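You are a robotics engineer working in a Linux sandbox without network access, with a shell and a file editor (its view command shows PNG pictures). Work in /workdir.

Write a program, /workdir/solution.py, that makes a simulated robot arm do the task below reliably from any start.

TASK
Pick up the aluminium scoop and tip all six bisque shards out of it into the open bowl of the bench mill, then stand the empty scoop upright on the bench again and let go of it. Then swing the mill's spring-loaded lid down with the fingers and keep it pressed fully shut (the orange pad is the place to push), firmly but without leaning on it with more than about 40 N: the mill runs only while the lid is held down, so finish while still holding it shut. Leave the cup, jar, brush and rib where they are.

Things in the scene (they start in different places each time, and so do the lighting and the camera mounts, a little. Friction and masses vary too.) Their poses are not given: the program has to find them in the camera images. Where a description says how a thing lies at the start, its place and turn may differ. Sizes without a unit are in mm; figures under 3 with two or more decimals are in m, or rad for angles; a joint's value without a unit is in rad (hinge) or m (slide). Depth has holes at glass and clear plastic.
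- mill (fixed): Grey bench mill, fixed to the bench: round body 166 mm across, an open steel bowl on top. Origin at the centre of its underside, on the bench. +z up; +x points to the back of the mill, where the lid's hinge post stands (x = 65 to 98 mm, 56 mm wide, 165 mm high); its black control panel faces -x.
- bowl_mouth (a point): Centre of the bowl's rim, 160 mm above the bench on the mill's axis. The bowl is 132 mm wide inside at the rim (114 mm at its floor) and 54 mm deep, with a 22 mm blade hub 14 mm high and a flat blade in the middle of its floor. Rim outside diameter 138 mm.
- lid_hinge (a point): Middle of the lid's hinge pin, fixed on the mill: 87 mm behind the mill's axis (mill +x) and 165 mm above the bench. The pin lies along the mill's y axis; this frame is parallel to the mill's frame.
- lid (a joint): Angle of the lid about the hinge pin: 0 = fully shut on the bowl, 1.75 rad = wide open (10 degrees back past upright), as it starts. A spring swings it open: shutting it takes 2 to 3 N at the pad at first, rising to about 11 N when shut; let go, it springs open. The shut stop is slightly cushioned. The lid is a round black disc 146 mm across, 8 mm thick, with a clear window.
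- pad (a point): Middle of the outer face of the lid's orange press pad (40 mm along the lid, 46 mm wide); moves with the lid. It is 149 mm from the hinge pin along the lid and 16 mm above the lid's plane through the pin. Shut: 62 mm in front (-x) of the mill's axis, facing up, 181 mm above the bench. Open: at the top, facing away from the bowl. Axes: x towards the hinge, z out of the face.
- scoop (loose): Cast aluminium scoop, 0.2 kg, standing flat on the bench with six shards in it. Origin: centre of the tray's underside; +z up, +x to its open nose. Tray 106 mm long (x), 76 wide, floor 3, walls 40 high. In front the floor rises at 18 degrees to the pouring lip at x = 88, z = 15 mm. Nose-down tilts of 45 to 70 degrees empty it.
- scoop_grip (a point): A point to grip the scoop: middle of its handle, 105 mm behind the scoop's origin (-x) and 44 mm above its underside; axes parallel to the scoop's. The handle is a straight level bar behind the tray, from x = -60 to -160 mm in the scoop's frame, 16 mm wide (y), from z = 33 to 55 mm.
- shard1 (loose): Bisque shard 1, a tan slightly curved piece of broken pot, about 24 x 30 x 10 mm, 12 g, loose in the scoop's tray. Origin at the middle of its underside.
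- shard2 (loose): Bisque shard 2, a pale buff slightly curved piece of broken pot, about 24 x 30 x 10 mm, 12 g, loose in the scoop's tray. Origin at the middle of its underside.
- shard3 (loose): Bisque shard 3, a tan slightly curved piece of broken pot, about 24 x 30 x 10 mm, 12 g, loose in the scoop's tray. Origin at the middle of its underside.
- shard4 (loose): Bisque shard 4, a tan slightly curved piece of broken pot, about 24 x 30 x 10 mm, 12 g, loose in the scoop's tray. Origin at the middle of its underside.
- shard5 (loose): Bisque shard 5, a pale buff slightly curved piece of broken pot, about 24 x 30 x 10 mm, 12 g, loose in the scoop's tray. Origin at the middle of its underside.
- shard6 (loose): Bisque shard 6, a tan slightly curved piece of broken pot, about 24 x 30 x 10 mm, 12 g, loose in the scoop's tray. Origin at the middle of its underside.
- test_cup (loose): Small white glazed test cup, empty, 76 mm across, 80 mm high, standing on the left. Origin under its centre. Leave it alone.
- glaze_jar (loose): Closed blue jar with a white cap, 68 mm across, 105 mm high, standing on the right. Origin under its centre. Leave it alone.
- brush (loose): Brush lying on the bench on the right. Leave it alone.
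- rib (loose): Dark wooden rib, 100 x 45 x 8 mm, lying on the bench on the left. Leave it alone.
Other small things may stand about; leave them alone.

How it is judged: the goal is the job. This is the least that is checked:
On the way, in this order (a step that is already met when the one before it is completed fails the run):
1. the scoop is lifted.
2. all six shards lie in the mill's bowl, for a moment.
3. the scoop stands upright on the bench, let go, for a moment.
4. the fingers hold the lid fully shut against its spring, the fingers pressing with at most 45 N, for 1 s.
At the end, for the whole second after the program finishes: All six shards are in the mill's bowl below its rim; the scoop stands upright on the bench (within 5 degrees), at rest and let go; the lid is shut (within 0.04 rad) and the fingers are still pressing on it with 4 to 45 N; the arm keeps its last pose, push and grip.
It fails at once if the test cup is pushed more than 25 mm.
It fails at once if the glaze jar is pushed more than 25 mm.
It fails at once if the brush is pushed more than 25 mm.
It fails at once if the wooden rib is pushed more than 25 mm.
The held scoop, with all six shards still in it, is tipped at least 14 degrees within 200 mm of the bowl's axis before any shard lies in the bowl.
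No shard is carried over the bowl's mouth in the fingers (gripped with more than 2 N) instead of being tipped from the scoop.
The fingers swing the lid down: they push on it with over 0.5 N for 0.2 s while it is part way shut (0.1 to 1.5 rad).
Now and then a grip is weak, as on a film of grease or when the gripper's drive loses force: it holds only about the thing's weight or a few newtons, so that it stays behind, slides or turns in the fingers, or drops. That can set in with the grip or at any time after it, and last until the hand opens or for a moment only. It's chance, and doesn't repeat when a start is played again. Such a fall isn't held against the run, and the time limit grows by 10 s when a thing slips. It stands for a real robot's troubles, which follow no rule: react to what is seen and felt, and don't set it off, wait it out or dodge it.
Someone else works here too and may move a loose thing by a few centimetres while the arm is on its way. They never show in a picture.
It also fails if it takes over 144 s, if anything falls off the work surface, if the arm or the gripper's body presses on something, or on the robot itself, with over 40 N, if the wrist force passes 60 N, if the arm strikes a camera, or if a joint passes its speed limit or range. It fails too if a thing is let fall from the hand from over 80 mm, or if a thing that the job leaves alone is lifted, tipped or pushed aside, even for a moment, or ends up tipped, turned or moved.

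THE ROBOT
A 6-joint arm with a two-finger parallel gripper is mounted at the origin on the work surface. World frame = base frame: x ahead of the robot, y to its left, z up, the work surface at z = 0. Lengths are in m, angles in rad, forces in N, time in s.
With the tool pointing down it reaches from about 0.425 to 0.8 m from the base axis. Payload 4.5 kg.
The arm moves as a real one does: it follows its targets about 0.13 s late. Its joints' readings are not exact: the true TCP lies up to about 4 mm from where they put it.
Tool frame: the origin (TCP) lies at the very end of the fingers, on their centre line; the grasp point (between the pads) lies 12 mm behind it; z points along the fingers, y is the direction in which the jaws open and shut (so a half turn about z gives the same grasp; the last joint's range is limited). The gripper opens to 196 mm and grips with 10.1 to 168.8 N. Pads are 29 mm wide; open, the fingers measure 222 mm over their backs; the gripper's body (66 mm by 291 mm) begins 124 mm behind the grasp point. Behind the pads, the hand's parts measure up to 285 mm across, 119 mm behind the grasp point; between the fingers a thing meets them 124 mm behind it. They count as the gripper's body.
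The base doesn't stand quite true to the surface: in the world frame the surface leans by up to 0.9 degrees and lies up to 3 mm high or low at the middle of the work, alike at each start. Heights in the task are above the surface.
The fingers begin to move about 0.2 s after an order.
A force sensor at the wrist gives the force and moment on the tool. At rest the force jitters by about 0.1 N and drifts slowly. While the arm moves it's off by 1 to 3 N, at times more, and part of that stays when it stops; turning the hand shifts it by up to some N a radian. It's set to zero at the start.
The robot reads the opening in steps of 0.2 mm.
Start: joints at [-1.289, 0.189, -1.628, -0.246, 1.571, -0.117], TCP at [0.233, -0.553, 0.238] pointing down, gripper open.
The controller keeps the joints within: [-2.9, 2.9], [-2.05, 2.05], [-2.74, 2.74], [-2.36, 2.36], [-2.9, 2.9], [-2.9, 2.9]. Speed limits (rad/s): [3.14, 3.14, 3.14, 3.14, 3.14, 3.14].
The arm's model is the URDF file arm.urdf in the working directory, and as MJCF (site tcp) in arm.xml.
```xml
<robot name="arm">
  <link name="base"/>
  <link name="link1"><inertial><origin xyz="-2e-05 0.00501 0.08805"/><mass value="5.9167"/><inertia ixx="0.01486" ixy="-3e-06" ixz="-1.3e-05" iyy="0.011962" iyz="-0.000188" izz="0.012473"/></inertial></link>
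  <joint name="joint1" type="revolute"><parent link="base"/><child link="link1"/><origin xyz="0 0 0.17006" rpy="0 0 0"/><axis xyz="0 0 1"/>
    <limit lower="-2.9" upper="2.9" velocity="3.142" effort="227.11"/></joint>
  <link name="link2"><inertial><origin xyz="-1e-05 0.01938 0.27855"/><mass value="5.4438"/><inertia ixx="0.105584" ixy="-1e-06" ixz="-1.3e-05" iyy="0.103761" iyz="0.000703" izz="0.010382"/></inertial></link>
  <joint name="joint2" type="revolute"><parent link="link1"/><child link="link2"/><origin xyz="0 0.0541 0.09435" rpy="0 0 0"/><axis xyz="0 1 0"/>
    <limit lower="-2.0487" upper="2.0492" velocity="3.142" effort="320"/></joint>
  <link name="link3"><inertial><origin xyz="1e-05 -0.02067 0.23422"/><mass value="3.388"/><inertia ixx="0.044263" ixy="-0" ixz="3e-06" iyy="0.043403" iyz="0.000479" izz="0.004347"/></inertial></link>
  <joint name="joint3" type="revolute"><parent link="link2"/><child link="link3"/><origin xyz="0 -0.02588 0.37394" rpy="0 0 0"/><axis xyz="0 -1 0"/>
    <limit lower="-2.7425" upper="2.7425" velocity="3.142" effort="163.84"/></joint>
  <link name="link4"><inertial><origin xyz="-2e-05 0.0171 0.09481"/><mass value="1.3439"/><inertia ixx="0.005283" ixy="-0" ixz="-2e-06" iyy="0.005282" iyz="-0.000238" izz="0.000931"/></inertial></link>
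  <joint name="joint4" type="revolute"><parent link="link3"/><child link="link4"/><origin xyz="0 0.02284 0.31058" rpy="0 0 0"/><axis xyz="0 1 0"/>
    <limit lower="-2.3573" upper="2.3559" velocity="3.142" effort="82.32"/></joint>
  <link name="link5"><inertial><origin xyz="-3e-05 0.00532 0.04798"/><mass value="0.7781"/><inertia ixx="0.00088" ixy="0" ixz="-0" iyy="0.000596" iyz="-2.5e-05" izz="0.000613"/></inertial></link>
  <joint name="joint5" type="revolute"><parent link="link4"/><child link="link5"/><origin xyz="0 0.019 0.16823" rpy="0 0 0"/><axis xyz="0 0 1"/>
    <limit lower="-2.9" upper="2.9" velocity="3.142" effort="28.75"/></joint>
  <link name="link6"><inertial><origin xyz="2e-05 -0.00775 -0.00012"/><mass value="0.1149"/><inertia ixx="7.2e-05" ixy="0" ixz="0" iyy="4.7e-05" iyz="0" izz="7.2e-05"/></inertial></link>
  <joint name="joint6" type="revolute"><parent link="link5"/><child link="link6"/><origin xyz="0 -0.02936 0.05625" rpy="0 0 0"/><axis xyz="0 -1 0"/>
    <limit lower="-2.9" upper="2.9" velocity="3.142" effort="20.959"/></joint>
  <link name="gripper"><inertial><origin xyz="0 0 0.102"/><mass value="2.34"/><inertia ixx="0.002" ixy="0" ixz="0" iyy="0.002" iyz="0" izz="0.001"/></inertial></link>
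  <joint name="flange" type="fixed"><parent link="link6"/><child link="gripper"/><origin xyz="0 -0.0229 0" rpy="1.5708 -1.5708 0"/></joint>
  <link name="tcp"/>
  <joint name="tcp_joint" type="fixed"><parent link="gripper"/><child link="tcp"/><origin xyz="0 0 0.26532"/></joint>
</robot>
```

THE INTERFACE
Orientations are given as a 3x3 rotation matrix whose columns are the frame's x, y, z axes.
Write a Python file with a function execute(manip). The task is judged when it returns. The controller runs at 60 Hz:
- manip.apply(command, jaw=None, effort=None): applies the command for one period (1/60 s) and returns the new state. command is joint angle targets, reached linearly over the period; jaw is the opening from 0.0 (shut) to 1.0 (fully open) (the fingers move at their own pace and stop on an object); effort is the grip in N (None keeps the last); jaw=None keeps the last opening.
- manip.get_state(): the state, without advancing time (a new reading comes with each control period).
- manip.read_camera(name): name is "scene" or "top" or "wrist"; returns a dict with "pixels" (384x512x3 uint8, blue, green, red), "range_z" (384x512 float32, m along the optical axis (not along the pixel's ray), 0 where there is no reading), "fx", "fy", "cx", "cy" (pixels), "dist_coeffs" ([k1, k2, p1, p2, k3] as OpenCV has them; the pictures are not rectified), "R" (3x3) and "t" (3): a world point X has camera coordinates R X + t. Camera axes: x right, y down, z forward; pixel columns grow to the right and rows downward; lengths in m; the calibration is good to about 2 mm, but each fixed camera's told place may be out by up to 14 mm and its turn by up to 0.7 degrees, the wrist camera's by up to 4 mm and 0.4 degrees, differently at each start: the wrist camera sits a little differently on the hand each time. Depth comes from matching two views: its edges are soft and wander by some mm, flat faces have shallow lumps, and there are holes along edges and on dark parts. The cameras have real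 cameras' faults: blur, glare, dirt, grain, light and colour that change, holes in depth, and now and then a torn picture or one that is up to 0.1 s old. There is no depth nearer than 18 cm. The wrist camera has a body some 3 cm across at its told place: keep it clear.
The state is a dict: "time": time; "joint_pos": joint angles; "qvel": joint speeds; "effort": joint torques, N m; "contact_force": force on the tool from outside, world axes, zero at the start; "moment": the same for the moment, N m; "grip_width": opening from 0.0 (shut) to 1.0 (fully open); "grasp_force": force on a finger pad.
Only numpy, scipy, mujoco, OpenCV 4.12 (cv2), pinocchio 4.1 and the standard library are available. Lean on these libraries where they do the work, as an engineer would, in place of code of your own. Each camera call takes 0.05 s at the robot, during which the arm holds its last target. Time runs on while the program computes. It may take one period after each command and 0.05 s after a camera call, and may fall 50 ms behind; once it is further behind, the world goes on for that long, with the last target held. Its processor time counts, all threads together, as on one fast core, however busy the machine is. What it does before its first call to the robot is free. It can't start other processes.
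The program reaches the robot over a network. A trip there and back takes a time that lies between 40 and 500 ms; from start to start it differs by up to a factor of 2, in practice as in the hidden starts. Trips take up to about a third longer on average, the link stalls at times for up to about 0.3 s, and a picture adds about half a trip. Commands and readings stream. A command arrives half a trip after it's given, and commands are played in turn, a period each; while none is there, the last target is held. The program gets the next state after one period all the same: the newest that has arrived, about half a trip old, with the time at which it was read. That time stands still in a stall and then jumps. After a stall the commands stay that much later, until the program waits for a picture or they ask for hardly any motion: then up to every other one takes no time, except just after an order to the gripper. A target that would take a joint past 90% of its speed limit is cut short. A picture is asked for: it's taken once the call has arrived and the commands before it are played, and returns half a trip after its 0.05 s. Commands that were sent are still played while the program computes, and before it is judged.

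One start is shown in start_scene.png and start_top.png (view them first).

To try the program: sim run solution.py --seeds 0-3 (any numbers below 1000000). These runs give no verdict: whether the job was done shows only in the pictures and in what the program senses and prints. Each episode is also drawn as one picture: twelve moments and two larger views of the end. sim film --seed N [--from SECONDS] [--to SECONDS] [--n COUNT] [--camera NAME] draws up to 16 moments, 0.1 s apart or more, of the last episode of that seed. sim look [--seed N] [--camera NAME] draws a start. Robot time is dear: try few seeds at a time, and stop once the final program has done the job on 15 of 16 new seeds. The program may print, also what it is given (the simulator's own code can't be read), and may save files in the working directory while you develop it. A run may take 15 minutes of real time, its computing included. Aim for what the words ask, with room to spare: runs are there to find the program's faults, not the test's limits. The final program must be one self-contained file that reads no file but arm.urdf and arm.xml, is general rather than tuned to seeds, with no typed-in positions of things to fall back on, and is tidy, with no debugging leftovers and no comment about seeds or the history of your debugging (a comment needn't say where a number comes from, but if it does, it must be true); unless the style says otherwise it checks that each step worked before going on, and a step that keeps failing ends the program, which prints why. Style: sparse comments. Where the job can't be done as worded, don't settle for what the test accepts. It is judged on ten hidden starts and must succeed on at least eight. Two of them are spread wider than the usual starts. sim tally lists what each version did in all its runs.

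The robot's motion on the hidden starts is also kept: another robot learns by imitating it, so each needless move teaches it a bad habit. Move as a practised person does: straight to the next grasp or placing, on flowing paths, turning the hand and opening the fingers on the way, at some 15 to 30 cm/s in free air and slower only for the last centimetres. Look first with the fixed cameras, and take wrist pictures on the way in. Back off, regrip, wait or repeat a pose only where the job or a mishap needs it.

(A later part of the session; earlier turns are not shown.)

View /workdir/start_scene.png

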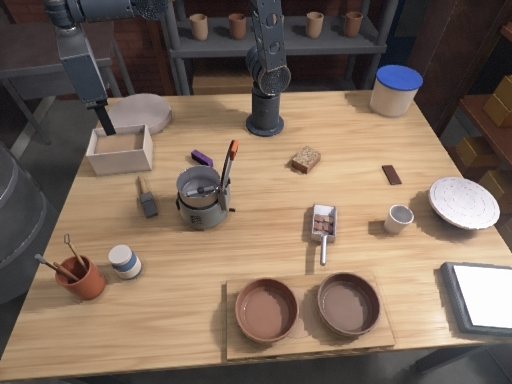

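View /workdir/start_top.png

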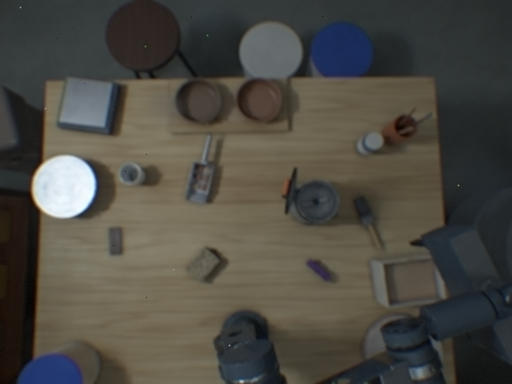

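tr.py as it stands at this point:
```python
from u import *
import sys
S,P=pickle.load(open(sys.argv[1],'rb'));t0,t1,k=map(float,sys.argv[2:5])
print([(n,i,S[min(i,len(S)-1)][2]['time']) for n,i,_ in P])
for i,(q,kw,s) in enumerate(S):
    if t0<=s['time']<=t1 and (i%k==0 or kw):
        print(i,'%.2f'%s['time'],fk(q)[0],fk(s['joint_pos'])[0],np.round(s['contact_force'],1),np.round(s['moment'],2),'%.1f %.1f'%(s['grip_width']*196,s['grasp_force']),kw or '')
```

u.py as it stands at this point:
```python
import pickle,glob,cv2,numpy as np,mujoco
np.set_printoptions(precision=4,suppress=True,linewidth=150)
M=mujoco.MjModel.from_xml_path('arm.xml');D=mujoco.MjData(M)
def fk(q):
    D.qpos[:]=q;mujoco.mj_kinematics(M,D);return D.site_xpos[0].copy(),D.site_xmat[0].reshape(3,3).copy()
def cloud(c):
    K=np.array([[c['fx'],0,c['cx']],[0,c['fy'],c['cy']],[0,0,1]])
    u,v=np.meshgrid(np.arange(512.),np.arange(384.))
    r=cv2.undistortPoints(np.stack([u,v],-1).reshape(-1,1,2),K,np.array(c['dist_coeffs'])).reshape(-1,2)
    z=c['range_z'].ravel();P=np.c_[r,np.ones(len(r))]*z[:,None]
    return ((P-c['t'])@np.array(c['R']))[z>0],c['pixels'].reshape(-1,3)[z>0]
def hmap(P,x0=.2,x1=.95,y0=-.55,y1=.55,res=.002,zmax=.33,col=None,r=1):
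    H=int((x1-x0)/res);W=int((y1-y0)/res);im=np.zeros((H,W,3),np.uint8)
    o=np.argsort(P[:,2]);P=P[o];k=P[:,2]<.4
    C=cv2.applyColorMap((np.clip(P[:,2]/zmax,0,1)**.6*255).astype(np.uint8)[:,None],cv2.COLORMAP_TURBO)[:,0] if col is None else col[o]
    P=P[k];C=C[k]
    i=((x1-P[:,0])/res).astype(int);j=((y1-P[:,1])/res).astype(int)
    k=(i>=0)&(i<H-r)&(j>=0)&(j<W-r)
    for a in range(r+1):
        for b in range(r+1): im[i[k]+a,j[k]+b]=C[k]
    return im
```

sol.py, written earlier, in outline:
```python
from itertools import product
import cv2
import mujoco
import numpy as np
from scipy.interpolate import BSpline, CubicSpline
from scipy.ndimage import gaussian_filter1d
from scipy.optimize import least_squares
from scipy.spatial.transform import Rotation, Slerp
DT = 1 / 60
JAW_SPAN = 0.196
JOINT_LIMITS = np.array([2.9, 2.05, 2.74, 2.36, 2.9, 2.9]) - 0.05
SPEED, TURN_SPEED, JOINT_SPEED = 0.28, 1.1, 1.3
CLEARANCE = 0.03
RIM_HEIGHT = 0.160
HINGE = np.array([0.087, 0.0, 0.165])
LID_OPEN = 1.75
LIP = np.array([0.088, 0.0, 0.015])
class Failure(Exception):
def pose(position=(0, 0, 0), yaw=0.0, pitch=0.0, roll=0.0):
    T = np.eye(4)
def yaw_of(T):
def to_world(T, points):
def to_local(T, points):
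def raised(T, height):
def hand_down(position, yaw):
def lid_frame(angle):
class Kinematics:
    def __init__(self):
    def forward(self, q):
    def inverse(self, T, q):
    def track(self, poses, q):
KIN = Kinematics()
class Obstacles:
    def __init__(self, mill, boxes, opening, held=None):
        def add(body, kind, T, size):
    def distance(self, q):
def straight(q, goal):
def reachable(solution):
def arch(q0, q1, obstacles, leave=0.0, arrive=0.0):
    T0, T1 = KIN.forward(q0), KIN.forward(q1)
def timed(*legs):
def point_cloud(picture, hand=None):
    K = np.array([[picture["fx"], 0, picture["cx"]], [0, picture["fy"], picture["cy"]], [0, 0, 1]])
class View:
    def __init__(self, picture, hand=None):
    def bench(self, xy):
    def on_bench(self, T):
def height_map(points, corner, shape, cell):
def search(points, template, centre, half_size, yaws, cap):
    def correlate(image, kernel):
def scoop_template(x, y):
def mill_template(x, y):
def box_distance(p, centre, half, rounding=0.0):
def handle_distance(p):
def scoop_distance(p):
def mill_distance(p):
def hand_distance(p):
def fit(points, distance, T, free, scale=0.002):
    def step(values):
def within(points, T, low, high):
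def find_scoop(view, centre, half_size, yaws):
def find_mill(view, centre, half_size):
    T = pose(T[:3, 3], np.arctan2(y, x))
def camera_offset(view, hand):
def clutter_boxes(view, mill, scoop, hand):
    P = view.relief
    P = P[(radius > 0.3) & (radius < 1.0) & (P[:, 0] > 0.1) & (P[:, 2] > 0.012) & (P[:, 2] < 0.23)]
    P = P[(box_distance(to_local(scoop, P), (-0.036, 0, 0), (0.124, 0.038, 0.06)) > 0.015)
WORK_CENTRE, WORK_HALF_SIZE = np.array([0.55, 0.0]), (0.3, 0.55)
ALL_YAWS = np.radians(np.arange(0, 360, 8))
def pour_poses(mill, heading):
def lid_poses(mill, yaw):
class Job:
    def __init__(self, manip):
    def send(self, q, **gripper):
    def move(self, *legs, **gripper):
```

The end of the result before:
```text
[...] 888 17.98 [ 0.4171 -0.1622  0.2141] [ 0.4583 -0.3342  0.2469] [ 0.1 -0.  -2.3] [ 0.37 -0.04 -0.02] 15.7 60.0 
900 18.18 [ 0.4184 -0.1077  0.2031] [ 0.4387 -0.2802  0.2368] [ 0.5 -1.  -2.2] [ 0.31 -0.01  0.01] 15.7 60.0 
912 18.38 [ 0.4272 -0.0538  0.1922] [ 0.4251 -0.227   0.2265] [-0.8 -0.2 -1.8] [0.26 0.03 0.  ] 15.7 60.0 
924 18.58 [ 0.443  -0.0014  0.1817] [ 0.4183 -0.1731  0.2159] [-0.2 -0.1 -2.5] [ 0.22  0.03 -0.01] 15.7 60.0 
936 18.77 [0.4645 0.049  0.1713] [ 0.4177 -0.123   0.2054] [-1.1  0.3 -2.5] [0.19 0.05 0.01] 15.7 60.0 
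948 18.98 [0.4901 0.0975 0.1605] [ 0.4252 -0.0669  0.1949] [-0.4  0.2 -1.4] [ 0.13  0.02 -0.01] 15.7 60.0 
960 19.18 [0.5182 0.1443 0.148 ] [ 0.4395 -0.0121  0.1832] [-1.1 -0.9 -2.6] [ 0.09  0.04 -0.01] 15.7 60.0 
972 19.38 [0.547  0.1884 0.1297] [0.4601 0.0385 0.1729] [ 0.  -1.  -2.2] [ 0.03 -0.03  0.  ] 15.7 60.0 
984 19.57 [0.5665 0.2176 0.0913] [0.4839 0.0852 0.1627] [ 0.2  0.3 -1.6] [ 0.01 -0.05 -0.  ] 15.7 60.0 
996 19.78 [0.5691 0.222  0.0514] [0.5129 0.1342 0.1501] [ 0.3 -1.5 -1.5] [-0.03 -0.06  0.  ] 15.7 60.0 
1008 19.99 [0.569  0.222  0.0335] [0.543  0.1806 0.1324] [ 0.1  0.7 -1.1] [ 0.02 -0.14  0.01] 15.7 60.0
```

```bash
cd /workdir; python3 tr.py d/run_1799222487634263307.pkl 8.4 9.9 1 | cut -c1-140 | tail -22; cat > t5.py <<'E'
from u import *
import sol
from sol import *
rows=[]
for f in sorted(glob.glob('d/run*')):
  S,P=pickle.load(open(f,'rb'))
  g=np.array([s['grasp_force'] for _,_,s in S]);w=np.array([s['grip_width'] for _,_,s in S])*196
  k=(w>14)&(w<17);print(f,'min grasp',np.sort(g[k])[:6].round(0))
  q,_,s=S[-1]
  if np.abs(S[-60][0]-q).max()<1e-9:
    KIN.forward(s['joint_pos']);mujoco.mj_comPos(KIN.model,KIN.data);J=np.zeros((3,6));mujoco.mj_jacSite(KIN.model,KIN.data,J,None,0)
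    tau=J.T@s['contact_force'];e=s['joint_pos']-q;print('  tau',tau.round(2),'e',(e*1e3).round(2),'K',(tau/e).round())
  if len(P)>4:
    n,i,c=P[-1];h=KIN.forward(S[i-1][0]);L=to_local(h,point_cloud(c));Fg=L[(np.abs(L[:,0])<.025)&(np.abs(L[:,1])<.02)&(L[:,2]<.02)&(L[:,2]>-.05)]
    front=Fg[(Fg[:,2]<-.012)];x=np.median(front[:,0]);face=Fg[Fg[:,0]>x-.002]
    v=View(c,h);m=find_mill(v,h[:2,3]-.16*np.array([h[0,1],h[1,1]])*np.sign(h[:2,1]@[.5,.8]),(.04,.04));Lm=to_local(m,v.points)
    r=np.hypot(Lm[:,0],Lm[:,1]);pad=Lm[(Lm[:,0]>.118)&(Lm[:,0]<.135)&(np.abs(Lm[:,1])<.015)&(Lm[:,2]>.32)&(Lm[:,2]<.34)]
    F=np.array([s['contact_force'][2] for _,_,s in S]);j=np.flatnonzero(F>16)
    print('  finger x %.1f y %.1f tip %.1f'%(x*1e3,np.mean(np.percentile(front[:,1],[5,95]))*1e3,np.percentile(face[:,2],97)*1e3),'padtop %.1f'%(np.median(pad[:,2])*1e3),'STOP',(KIN.forward(S[j[0]][2]['joint_pos'])[2,3]-m[2,3])*1e3 if len(j) else None)
  n,i,c=P[1];h=KIN.forward(S[i-1][0]);pts=within(point_cloud(c),h,(-0.065,-.18,-.29),(.065,.18,-.15));L=to_local(h,pts);L=L[np.abs(L[:,1])>.06]
  r=least_squares(lambda v:box_distance(L,(v[0],v[1],v[2]),(v[3],v[4],.0675)),[0,0,-.198,.036,.146],loss='cauchy',f_scale=.002);print('  body',r.x)
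E
python3 t5.py | grep -v ^mill
```

```text
382 8.62 [0.5689 0.222  0.0606] [0.569  0.222  0.0258] [ 0.1  0.1 -0.5] [ 0.01 -0.06  0.  ] 15.9 18.3 
383 8.63 [0.5689 0.222  0.0607] [0.569  0.222  0.0258] [ 0.1  0.2 -0.6] [ 0.01 -0.06 -0.  ] 15.9 17.9 
384 8.65 [0.5689 0.222  0.0607] [0.569  0.222  0.0258] [ 0.1  0.1 -0.3] [ 0.01 -0.05 -0.01] 15.9 17.4 
385 8.67 [0.5689 0.222  0.0607] [0.569  0.222  0.0258] [ 0.1  0.1 -0.3] [ 0.   -0.06 -0.  ] 15.9 17.1 
386 8.68 [0.5689 0.222  0.0607] [0.569  0.222  0.0258] [ 0.1  0.2 -0.5] [ 0.01 -0.06  0.  ] 15.9 17.1 
387 8.69 [0.5689 0.222  0.0607] [0.569  0.222  0.0258] [0.4 0.2 0.1] [-0.   -0.14 -0.01] 15.9 17.0 
388 8.71 [0.5689 0.222  0.0607] [0.5689 0.2219 0.0258] [ 1.8 -0.1 -0.2] [-0.05 -0.37 -0.05] 15.9 17.0 
389 8.73 [0.5689 0.222  0.0607] [0.5686 0.2219 0.0258] [ 0.7  0.6 -2.1] [ 0.06 -0.19 -0.05] 15.9 16.9 
390 8.75 [0.5689 0.222  0.0607] [0.5683 0.2218 0.0259] [ 0.3  0.1 -2.9] [ 0.   -0.13 -0.06] 15.9 16.9 
391 8.77 [0.5689 0.222  0.0607] [0.5681 0.2218 0.0262] [-0.2  0.5 -3.3] [ 0.05 -0.06 -0.06] 15.9 16.9 
392 8.78 [0.5689 0.222  0.0607] [0.5678 0.2217 0.0266] [-0.4  0.3 -3.6] [ 0.05 -0.04 -0.07] 15.9 16.9 
393 9.72 [0.5689 0.222  0.0607] [0.5689 0.2219 0.0606] [-0.3 -0.1 -3. ] [-0.16 -0.12 -0.  ] 15.7 60.0 
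394 9.74 [0.5689 0.222  0.0607] [0.5689 0.2219 0.0606] [-0.3 -0.1 -3.1] [-0.15 -0.13 -0.  ] 15.7 60.0 
395 9.76 [0.5689 0.222  0.0608] [0.5689 0.2219 0.0606] [-0.2 -0.1 -2.9] [-0.15 -0.13 -0.  ] 15.7 60.0 
396 9.78 [0.5689 0.222  0.0609] [0.5689 0.222  0.0606] [-0.3 -0.1 -3. ] [-0.16 -0.13 -0.  ] 15.7 60.0 
397 9.80 [0.5689 0.222  0.061 ] [0.5689 0.222  0.0606] [-0.3 -0.1 -3. ] [-0.16 -0.13 -0.  ] 15.7 60.0 
398 9.81 [0.569  0.222  0.0612] [0.5689 0.2219 0.0607] [-0.3 -0.1 -3.1] [-0.13 -0.14 -0.01] 15.7 60.0 
399 9.82 [0.569  0.222  0.0616] [0.5689 0.222  0.0607] [-0.3 -0.1 -3. ] [-0.15 -0.12 -0.  ] 15.7 60.0 
400 9.84 [0.569  0.222  0.0621] [0.5689 0.2219 0.0607] [-0.3 -0.1 -3. ] [-0.14 -0.13 -0.  ] 15.7 60.0 
401 9.87 [0.569  0.2219 0.0628] [0.5689 0.2219 0.0607] [-0.4 -0.  -3. ] [-0.15 -0.15 -0.01] 15.7 60.0 
402 9.88 [0.569  0.2219 0.0638] [0.5689 0.2219 0.0607] [-0.3 -0.2 -2.9] [-0.16 -0.11 -0.  ] 15.7 60.0 
403 9.89 [0.569  0.2219 0.065 ] [0.5689 0.222  0.0607] [-0.3 -0.1 -3. ] [-0.15 -0.13 -0.  ] 15.7 60.0 
d/run_1799222336905758808.pkl min grasp [60. 60. 60. 60. 60. 60.]
  body [ 0.0098  0.0044 -0.2049  0.0312  0.1482]
d/run_1799222336906595787.pkl min grasp [ 0. 60. 60. 60. 60. 60.]
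  tau [ 1.83 -5.18  7.65 -4.27  1.39 -0.  ] e [ 2.03 -2.33  3.86 -3.17  2.12  1.45] K [ 900. 2226. 1980. 1345.  653.   -0.]
  finger x 15.8 y 0.0 tip -2.4 padtop 329.0 STOP None
  body [-0.0033  0.0103 -0.1875  0.0349  0.145 ]
d/run_1799222336966721359.pkl min grasp [ 0. 13. 60. 60. 60. 60.]
  tau [ 1.79 -5.17  7.64 -4.22  1.39 -0.  ] e [ 2.   -2.26  3.78 -3.17  2.36  1.53] K [ 894. 2289. 2024. 1333.  589.   -0.]
  finger x 12.9 y 2.1 tip -4.0 padtop 328.5 STOP None
  body [ 0.0078 -0.0027 -0.2061  0.033   0.1467]
d/run_1799222487425394997.pkl min grasp [ 0.  0. 28. 60. 60. 60.]
  finger x 14.6 y 2.9 tip -8.2 padtop 329.4 STOP 178.7364978374665
  body [ 0.0025  0.0062 -0.2032  0.0355  0.1434]
d/run_1799222487425395371.pkl min grasp [ 0. 14. 24. 60. 60. 60.]
  tau [  5.22 -21.8    6.16   1.19   1.56  -0.  ] e [-0.27 -6.93  2.38  2.    2.05 -0.16] K [-19321.   3148.   2589.    595.    763.      0.]
  finger x 16.0 y 0.1 tip -4.2 padtop 328.2 STOP 181.25496751256577
  body [ 0.0032  0.0032 -0.1972  0.0303  0.1436]
d/run_1799222487610109131.pkl min grasp [ 0.  0.  0. 24. 60. 60.]
  finger x 15.8 y 0.3 tip -3.0 padtop 329.1 STOP 184.53854440435626
  body [-0.0059  0.0078 -0.1869  0.0322  0.1433]
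d/run_1799222487634263307.pkl min grasp [ 0.  9. 17. 17. 17. 17.]
  finger x 13.1 y -1.6 tip -7.6 padtop 329.6 STOP 28.18155175395718
  body [ 0.0099  0.0065 -0.2049  0.0309  0.1456]
d/run_1799222526174415996.pkl min grasp [ 0.  0.  9. 25. 25. 60.]
  finger x 12.5 y -2.9 tip -5.4 padtop 327.6 STOP 178.12452937280514
  body [-0.0019  0.0057 -0.199   0.0318  0.1467]
d/run_1799222528912008461.pkl min grasp [ 0. 10. 27. 60. 60. 60.]
  tau [ -1.08 -22.01   5.28   2.04  -2.13  -0.  ] e [ 0.71 -5.11  2.52  2.92 -3.89  0.75] K [-1523.  4303.  2100.   698.   547.    -0.]
  finger x 13.8 y 1.0 tip -8.0 padtop 328.3 STOP 178.5981548000129
  body [ 0.0027  0.0149 -0.2079  0.0337  0.1461]
```

```bash
cd /workdir; python3 tr.py d/run_1799222487634263307.pkl 7.95 8.65 2 | cut -c1-140 ; cat > t6.py <<'E'
from u import *
from sol import *
X=[];T=[]
for f in sorted(glob.glob('d/run*')):
  S,P=pickle.load(open(f,'rb'))
  for i in range(len(S)-1,60,-7):
    q,_,s=S[i]
    if np.abs(S[i-45][0]-q).max()<1e-9:
      D.qpos[:]=s['joint_pos'];D.qvel[:]=0;mujoco.mj_forward(M,D)
      J=np.zeros((3,6));Jr=np.zeros((3,6));mujoco.mj_jacSite(M,D,J,Jr,0)
      R=D.site_xmat[0].reshape(3,3)
      if i==len(S)-1 or i%300<7:print(np.round((q-s['joint_pos'])*1e3,2),np.round(s['effort']-D.qfrc_bias,2),np.round(-J.T@s['contact_force'],2),np.round(s['contact_force'],1),np.round(s['moment'],2))
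E
python3 t6.py
```

```text
[('top', 0, 0.7), ('top', 214, 5.8083), ('wrist', 214, 5.8083), ('wrist', 393, 9.725), ('wrist', 1214, 24.2167)]
342 7.95 [0.5689 0.222  0.0257] [0.569  0.222  0.0258] [-0.3 -0.2 -0.4] [-0.01  0.01 -0.01] 24.7 0.0 
344 7.98 [0.5689 0.222  0.0257] [0.569  0.222  0.0258] [-0.3 -0.2 -0.4] [-0.02  0.   -0.01] 17.4 0.0 
346 8.02 [0.5689 0.222  0.0257] [0.569  0.222  0.0258] [-0.5 -0.3 -0.1] [-0.09  0.12  0.04] 15.7 60.0 
348 8.05 [0.5689 0.222  0.0258] [0.569  0.222  0.0258] [-0.4 -0.4  0.1] [-0.08  0.12  0.02] 15.7 60.0 
350 8.08 [0.5689 0.222  0.0259] [0.569  0.222  0.0258] [-0.4 -0.5 -0.1] [-0.12  0.08  0.04] 15.7 60.0 
352 8.11 [0.5689 0.222  0.0262] [0.569  0.222  0.0258] [-0.3 -0.4  0.1] [-0.11  0.07  0.03] 15.7 60.0 
354 8.14 [0.569  0.222  0.0269] [0.569  0.222  0.0258] [-0.4 -0.3  0.1] [-0.11  0.09  0.04] 15.7 60.0 
356 8.19 [0.569  0.222  0.0281] [0.569  0.222  0.0258] [-0.4 -0.5  0. ] [-0.12  0.08  0.03] 15.7 60.0 
358 8.21 [0.569  0.222  0.0301] [0.569  0.222  0.0258] [-0.5 -0.4 -0. ] [-0.1   0.07  0.03] 15.7 60.0 
360 8.25 [0.569  0.222  0.0328] [0.5689 0.222  0.0258] [-0.3 -0.3 -0. ] [-0.1   0.09  0.03] 15.7 60.0 
362 8.28 [0.5691 0.222  0.0362] [0.569  0.222  0.0258] [-0.4 -0.3  0.1] [-0.12  0.1   0.03] 15.7 60.0 
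364 8.32 [0.5691 0.222  0.0401] [0.569  0.222  0.0258] [-0.5 -0.5 -0.1] [-0.11  0.07  0.04] 15.7 60.0 
366 8.35 [0.5691 0.222  0.0442] [0.569  0.222  0.0258] [-0.3 -0.4 -0.1] [-0.11  0.08  0.02] 15.7 60.0 
368 8.37 [0.5691 0.222  0.0483] [0.569  0.222  0.0258] [-0.5 -0.4  0. ] [-0.09  0.09  0.03] 15.7 60.0 
370 8.41 [0.569 0.222 0.052] [0.569  0.222  0.0258] [-0.3 -0.4 -0. ] [-0.1   0.09  0.04] 15.7 60.0 
372 8.44 [0.569  0.222  0.0551] [0.569  0.222  0.0258] [-0.3 -0.2  0. ] [-0.12  0.08  0.02] 15.7 60.0 
374 8.48 [0.569  0.222  0.0574] [0.569  0.222  0.0258] [-0.4 -0.3 -0. ] [-0.09  0.07  0.03] 15.7 60.0 
376 8.51 [0.569 0.222 0.059] [0.569  0.222  0.0258] [-0.4 -0.5 -0. ] [-0.1   0.09  0.04] 15.7 60.0 
378 8.54 [0.569 0.222 0.06 ] [0.569  0.222  0.0258] [-0.5 -0.4  0.1] [-0.11  0.09  0.04] 15.7 60.0 
380 8.58 [0.5689 0.222  0.0604] [0.569  0.222  0.0258] [ 0.   0.1 -0.4] [-0.01 -0.04 -0.01] 15.9 27.5 
382 8.62 [0.5689 0.222  0.0606] [0.569  0.222  0.0258] [ 0.1  0.1 -0.5] [ 0.01 -0.06  0.  ] 15.9 18.3 
384 8.65 [0.5689 0.222  0.0607] [0.569  0.222  0.0258] [ 0.1  0.1 -0.3] [ 0.01 -0.05 -0.01] 15.9 17.4 
[-2.03  2.33 -3.86  3.17 -2.12 -1.45] [-4.33 10.17 -9.47  3.28 -1.13 -0.32] [-1.83  5.18 -7.65  4.27 -1.39  0.  ] [5.3 6.7 8.6] [ 1.87 -1.44 -0.04]
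[-2.    2.28 -3.86  3.17 -2.13 -1.47] [-4.33 10.18 -9.48  3.27 -1.13 -0.33] [-1.81  5.22 -7.71  4.3  -1.38  0.  ] [5.4 6.6 8.7] [ 1.86 -1.43 -0.04]
[-2.01  2.29 -3.87  3.18 -2.12 -1.47] [-4.33 10.18 -9.47  3.27 -1.14 -0.33] [-1.79  5.2  -7.61  4.23 -1.36  0.  ] [5.2 6.5 8.7] [ 1.87 -1.45 -0.04]
[-1.98  2.32 -3.85  3.18 -2.11 -1.46] [-4.32 10.18 -9.47  3.29 -1.13 -0.32] [-1.78  5.29 -7.71  4.28 -1.35  0.  ] [5.2 6.5 8.8] [ 1.86 -1.45 -0.04]
[-2.    2.26 -3.78  3.17 -2.36 -1.53] [-4.35  9.95 -9.39  3.22 -1.21 -0.31] [-1.79  5.17 -7.64  4.22 -1.39  0.  ] [4.9 6.5 9. ] [ 1.9  -1.36 -0.03]
[-2.01  2.27 -3.73  3.21 -2.39 -1.5 ] [-4.34  9.95 -9.39  3.21 -1.21 -0.32] [-1.81  5.15 -7.65  4.23 -1.41  0.  ] [4.9 6.6 8.9] [ 1.89 -1.36 -0.03]
[-1.98  2.27 -3.76  3.17 -2.36 -1.49] [-4.34  9.96 -9.4   3.21 -1.21 -0.32] [-1.85  5.15 -7.64  4.22 -1.43  0.  ] [4.9 6.7 8.9] [ 1.91 -1.37 -0.03]
[-2.02  2.29 -3.71  3.19 -2.35 -1.5 ] [-4.34  9.95 -9.38  3.22 -1.19 -0.33] [-1.87  5.17 -7.63  4.21 -1.44  0.  ] [4.8 6.7 9. ] [ 1.91 -1.37 -0.03]
[ 0.27  6.93 -2.38 -2.   -2.05  0.16] [-5.73 22.69 -7.54 -2.58 -1.89 -0.37] [-5.22 21.8  -6.16 -1.19 -1.56  0.  ] [-24.8  25.   43.4] [ 7.43  7.4  -0.03]
[-0.71  5.11 -2.52 -2.92  3.89 -0.75] [-0.22 22.02 -6.57 -3.51  1.53 -0.09] [ 1.08 22.01 -5.28 -2.04  2.13  0.  ] [-34.3 -17.7  44.3] [-4.99 10.39  0.16]
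[-0.73  5.1  -2.52 -2.94  3.85 -0.79] [-0.22 22.02 -6.57 -3.52  1.53 -0.09] [ 0.99 22.04 -5.38 -1.98  2.07  0.  ] [-34.2 -17.4  44.3] [-5.   10.39  0.16]
```

```bash
cd /workdir; cat > t7.py <<'E'
from u import *
from sol import *
runs=[]
for f in sorted(glob.glob('d/run*')):
  S,P=pickle.load(open(f,'rb'))
  if len(P)<5: continue
  st=[s for _,_,s in S[P[3][1]:]];st=[s for i,s in enumerate(st) if i==0 or s['time']>st[i-1]['time']]
  n=next(i for i,s in enumerate(st) if s['grasp_force']<30)-50;st=st[:n]
  t=np.array([s['time'] for s in st]);V=[];Wv=[];G=[];My=[];Y=[];Z=[];Fx=[]
  for s in st:
    T=KIN.forward(s['joint_pos']);mujoco.mj_comPos(KIN.model,KIN.data);J=np.zeros((6,6));mujoco.mj_jacSite(KIN.model,KIN.data,J[:3],J[3:],0)
    v=J@s['qvel'];V.append(v[:3]+np.cross(v[3:],-.14*T[:3,2]));Wv.append(v[3:]);Y.append(T[:3,:3]);My.append(s['moment']@T[:3,1]);Fx.append(s['contact_force']@T[:3,0])
  V,Wv,Y,My,Fx=map(np.array,(V,Wv,Y,My,Fx));A=[];b=[];tt=[]
  for i in range(15,len(t)):
    j=i-15;R=Y[j:i+1].mean(0);a=(V[i]-V[j])/(t[i]-t[j]);al=(Wv[i]-Wv[j])/(t[i]-t[j])
    g=R.T@[0,0,-9.81]
    A.append([g[0],g[2],Fx[j:i+1].mean(),(R.T@a)[0],al@R[:,1]]);b.append(My[j:i+1].mean());tt.append(t[i])
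  runs.append((np.array(A),np.array(b),np.array(tt)))
for cols in ([0,1,2],[0,1,3],[0,1,2,3,4]):
  A=np.vstack([r[0] for r in runs])[:,cols];b=np.concatenate([r[1] for r in runs]);c=np.linalg.lstsq(A,b,rcond=None)[0];print(cols,c)
  for a,b,t in runs:
    r=b-a[:,cols]@c;print('   ',np.percentile(r,[0,2,50,98,100]).round(3),r[::40].round(2))
E
python3 t7.py; python3 - <<'E'
from u import *
from sol import *
ims=[]
for f in sorted(glob.glob('d/run*'))[1:9]:
  S,P=pickle.load(open(f,'rb'))
  n,i,c=P[-1];h=KIN.forward(S[i-1][0]);v=View(c,h);m=find_mill(v,h[:2,3]-.16*h[:2,1]*np.sign(h[:2,1]@[.5,.8]),(.04,.04))
  L=to_local(m,v.points);L=L[(np.hypot(L[:,0],L[:,1])<.058)&(L[:,2]<.17)&(L[:,2]>.09)]
  H=height_map(L,np.array([-.06,-.06]),(41,41),.003);print((np.clip(H-.106,0,1).sum()*9e-6*1e6).round(1),(H>.1105).sum()*9,(H>0).sum())
  ims.append(cv2.resize(c['pixels'][100:260,280:460],None,fx=2,fy=2,interpolation=cv2.INTER_CUBIC))
cv2.imwrite('m.png',np.vstack([np.hstack(ims[:4]),np.hstack(ims[4:8])]))
E
```

View /workdir/m.png

```text
[0, 1, 2] [0.3146 0.0171 0.0879]
    [-0.095 -0.08   0.003  0.072  0.09 ] [ 0.01  0.06  0.   -0.03  0.   -0.01  0.02  0.03  0.04 -0.06 -0.05]
    [-0.09  -0.08  -0.023  0.086  0.099] [ 0.05  0.07 -0.   -0.01 -0.02 -0.04 -0.04 -0.07 -0.02 -0.03  0.01  0.03]
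    [-0.07  -0.063  0.007  0.065  0.074] [ 0.03  0.05 -0.02 -0.04 -0.03  0.01  0.05  0.05  0.01 -0.01 -0.05]
    [-0.101 -0.081  0.03   0.085  0.105] [ 0.04  0.06  0.01  0.05  0.05 -0.01  0.01  0.08  0.03  0.04  0.04 -0.05 -0.05 -0.05 -0.01]
    [-0.095 -0.077  0.001  0.063  0.078] [ 0.01  0.04  0.01 -0.03  0.   -0.    0.03  0.02 -0.   -0.   -0.08]
    [-0.091 -0.083 -0.003  0.056  0.066] [ 0.04  0.06  0.05  0.01  0.01 -0.04  0.01 -0.04  0.01 -0.01  0.03 -0.01 -0.05 -0.04 -0.07]
    [-0.095 -0.08   0.005  0.094  0.112] [ 0.04  0.1   0.05  0.03 -0.01  0.03 -0.02  0.03  0.    0.01 -0.02 -0.05 -0.07]
    [-0.078 -0.065 -0.002  0.053  0.064] [ 0.    0.04  0.01  0.06  0.    0.02 -0.02 -0.02 -0.03 -0.07 -0.02 -0.04]
[0, 1, 3] [ 0.3331  0.0165 -0.3005]
    [-0.035 -0.033  0.012  0.044  0.051] [ 0.03  0.04  0.02  0.01 -0.01  0.01  0.04  0.04  0.01 -0.02 -0.03]
    [-0.082 -0.065 -0.021  0.067  0.073] [ 0.04  0.06  0.03 -0.01 -0.03 -0.05 -0.05 -0.06 -0.05 -0.02 -0.02 -0.01]
    [-0.078 -0.073  0.005  0.094  0.096] [-0.01  0.02 -0.02  0.01  0.    0.07  0.09  0.1   0.03 -0.03 -0.07]
    [-0.029 -0.026  0.008  0.057  0.06 ] [ 0.05  0.05  0.04  0.03  0.01  0.01 -0.02  0.01  0.02  0.01 -0.01 -0.01 -0.   -0.02 -0.  ]
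    [-0.033 -0.032  0.013  0.042  0.047] [ 0.03  0.04  0.02  0.   -0.01  0.01  0.04  0.04  0.01 -0.02 -0.03]
    [-0.039 -0.034 -0.008  0.045  0.051] [ 0.03  0.05  0.03  0.02  0.   -0.01  0.01 -0.02 -0.01 -0.01 -0.02 -0.   -0.03 -0.03 -0.03]
    [-0.042 -0.04  -0.005  0.088  0.152] [ 0.03  0.03  0.01 -0.01  0.03  0.01 -0.04  0.    0.   -0.02 -0.02 -0.03 -0.04]
    [-0.049 -0.044 -0.026  0.046  0.049] [ 0.04  0.04  0.03  0.01 -0.04 -0.03 -0.03 -0.03 -0.04 -0.04 -0.03 -0.02]
[0, 1, 2, 3, 4] [ 0.3279  0.0169  0.0286 -0.2531 -0.0141]
    [-0.051 -0.047  0.006  0.043  0.046] [ 0.02  0.03  0.02 -0.01 -0.    0.01  0.03  0.04  0.01 -0.04 -0.04]
    [-0.082 -0.079 -0.019  0.06   0.065] [ 0.04  0.05  0.02 -0.02 -0.02 -0.04 -0.05 -0.06 -0.04 -0.01 -0.01 -0.01]
    [-0.065 -0.061  0.006  0.088  0.09 ] [ 0.    0.02 -0.01  0.01 -0.01  0.05  0.08  0.08  0.02 -0.03 -0.06]
    [-0.035 -0.027  0.013  0.055  0.06 ] [ 0.04  0.05  0.03  0.04  0.02 -0.   -0.01  0.03  0.02  0.02 -0.   -0.02 -0.01 -0.02 -0.01]
    [-0.051 -0.046  0.006  0.042  0.044] [ 0.02  0.02  0.02 -0.02 -0.    0.01  0.03  0.03 -0.   -0.02 -0.05]
    [-0.049 -0.042 -0.011  0.049  0.056] [ 0.04  0.05  0.04  0.02  0.   -0.02  0.01 -0.03 -0.    0.   -0.01 -0.02 -0.04 -0.03 -0.04]
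    [-0.049 -0.044  0.002  0.073  0.114] [ 0.03  0.04  0.03  0.01  0.04  0.01 -0.03  0.01  0.   -0.01 -0.03 -0.04 -0.04]
    [-0.048 -0.045 -0.015  0.035  0.038] [ 0.03  0.03  0.02  0.02 -0.02 -0.01 -0.02 -0.02 -0.04  0.   -0.03 -0.03]
mill 0.171593833324431 3954 4196 [0.52   0.2954] 44.004381736033366
73.0 5355 1207
mill 0.15390093496157586 4215 4587 [0.5022 0.2926] 44.738786573943514
77.2 5706 1199
mill 0.16696800499889242 4140 4548 [0.4869 0.1011] 57.46942596841883
73.9 5130 1205
mill 0.1502176970986262 3991 4208 [ 0.5273 -0.2467] 52.91761250193482
74.0 5958 1201
mill 0.15458162677831144 3954 4434 [0.52   0.2953] 43.98093094399217
76.3 5544 1193
mill 0.14512141227490227 4037 4378 [ 0.5797 -0.2883] 66.5342820872863
73.7 5607 1197
mill 0.14810097265203348 3910 4278 [ 0.5491 -0.2175] 50.81451750540292
71.8 5562 1199
mill 0.1489683574430175 3964 4173 [0.5316 0.288 ] 76.37675743094854
71.8 5256 1201
```

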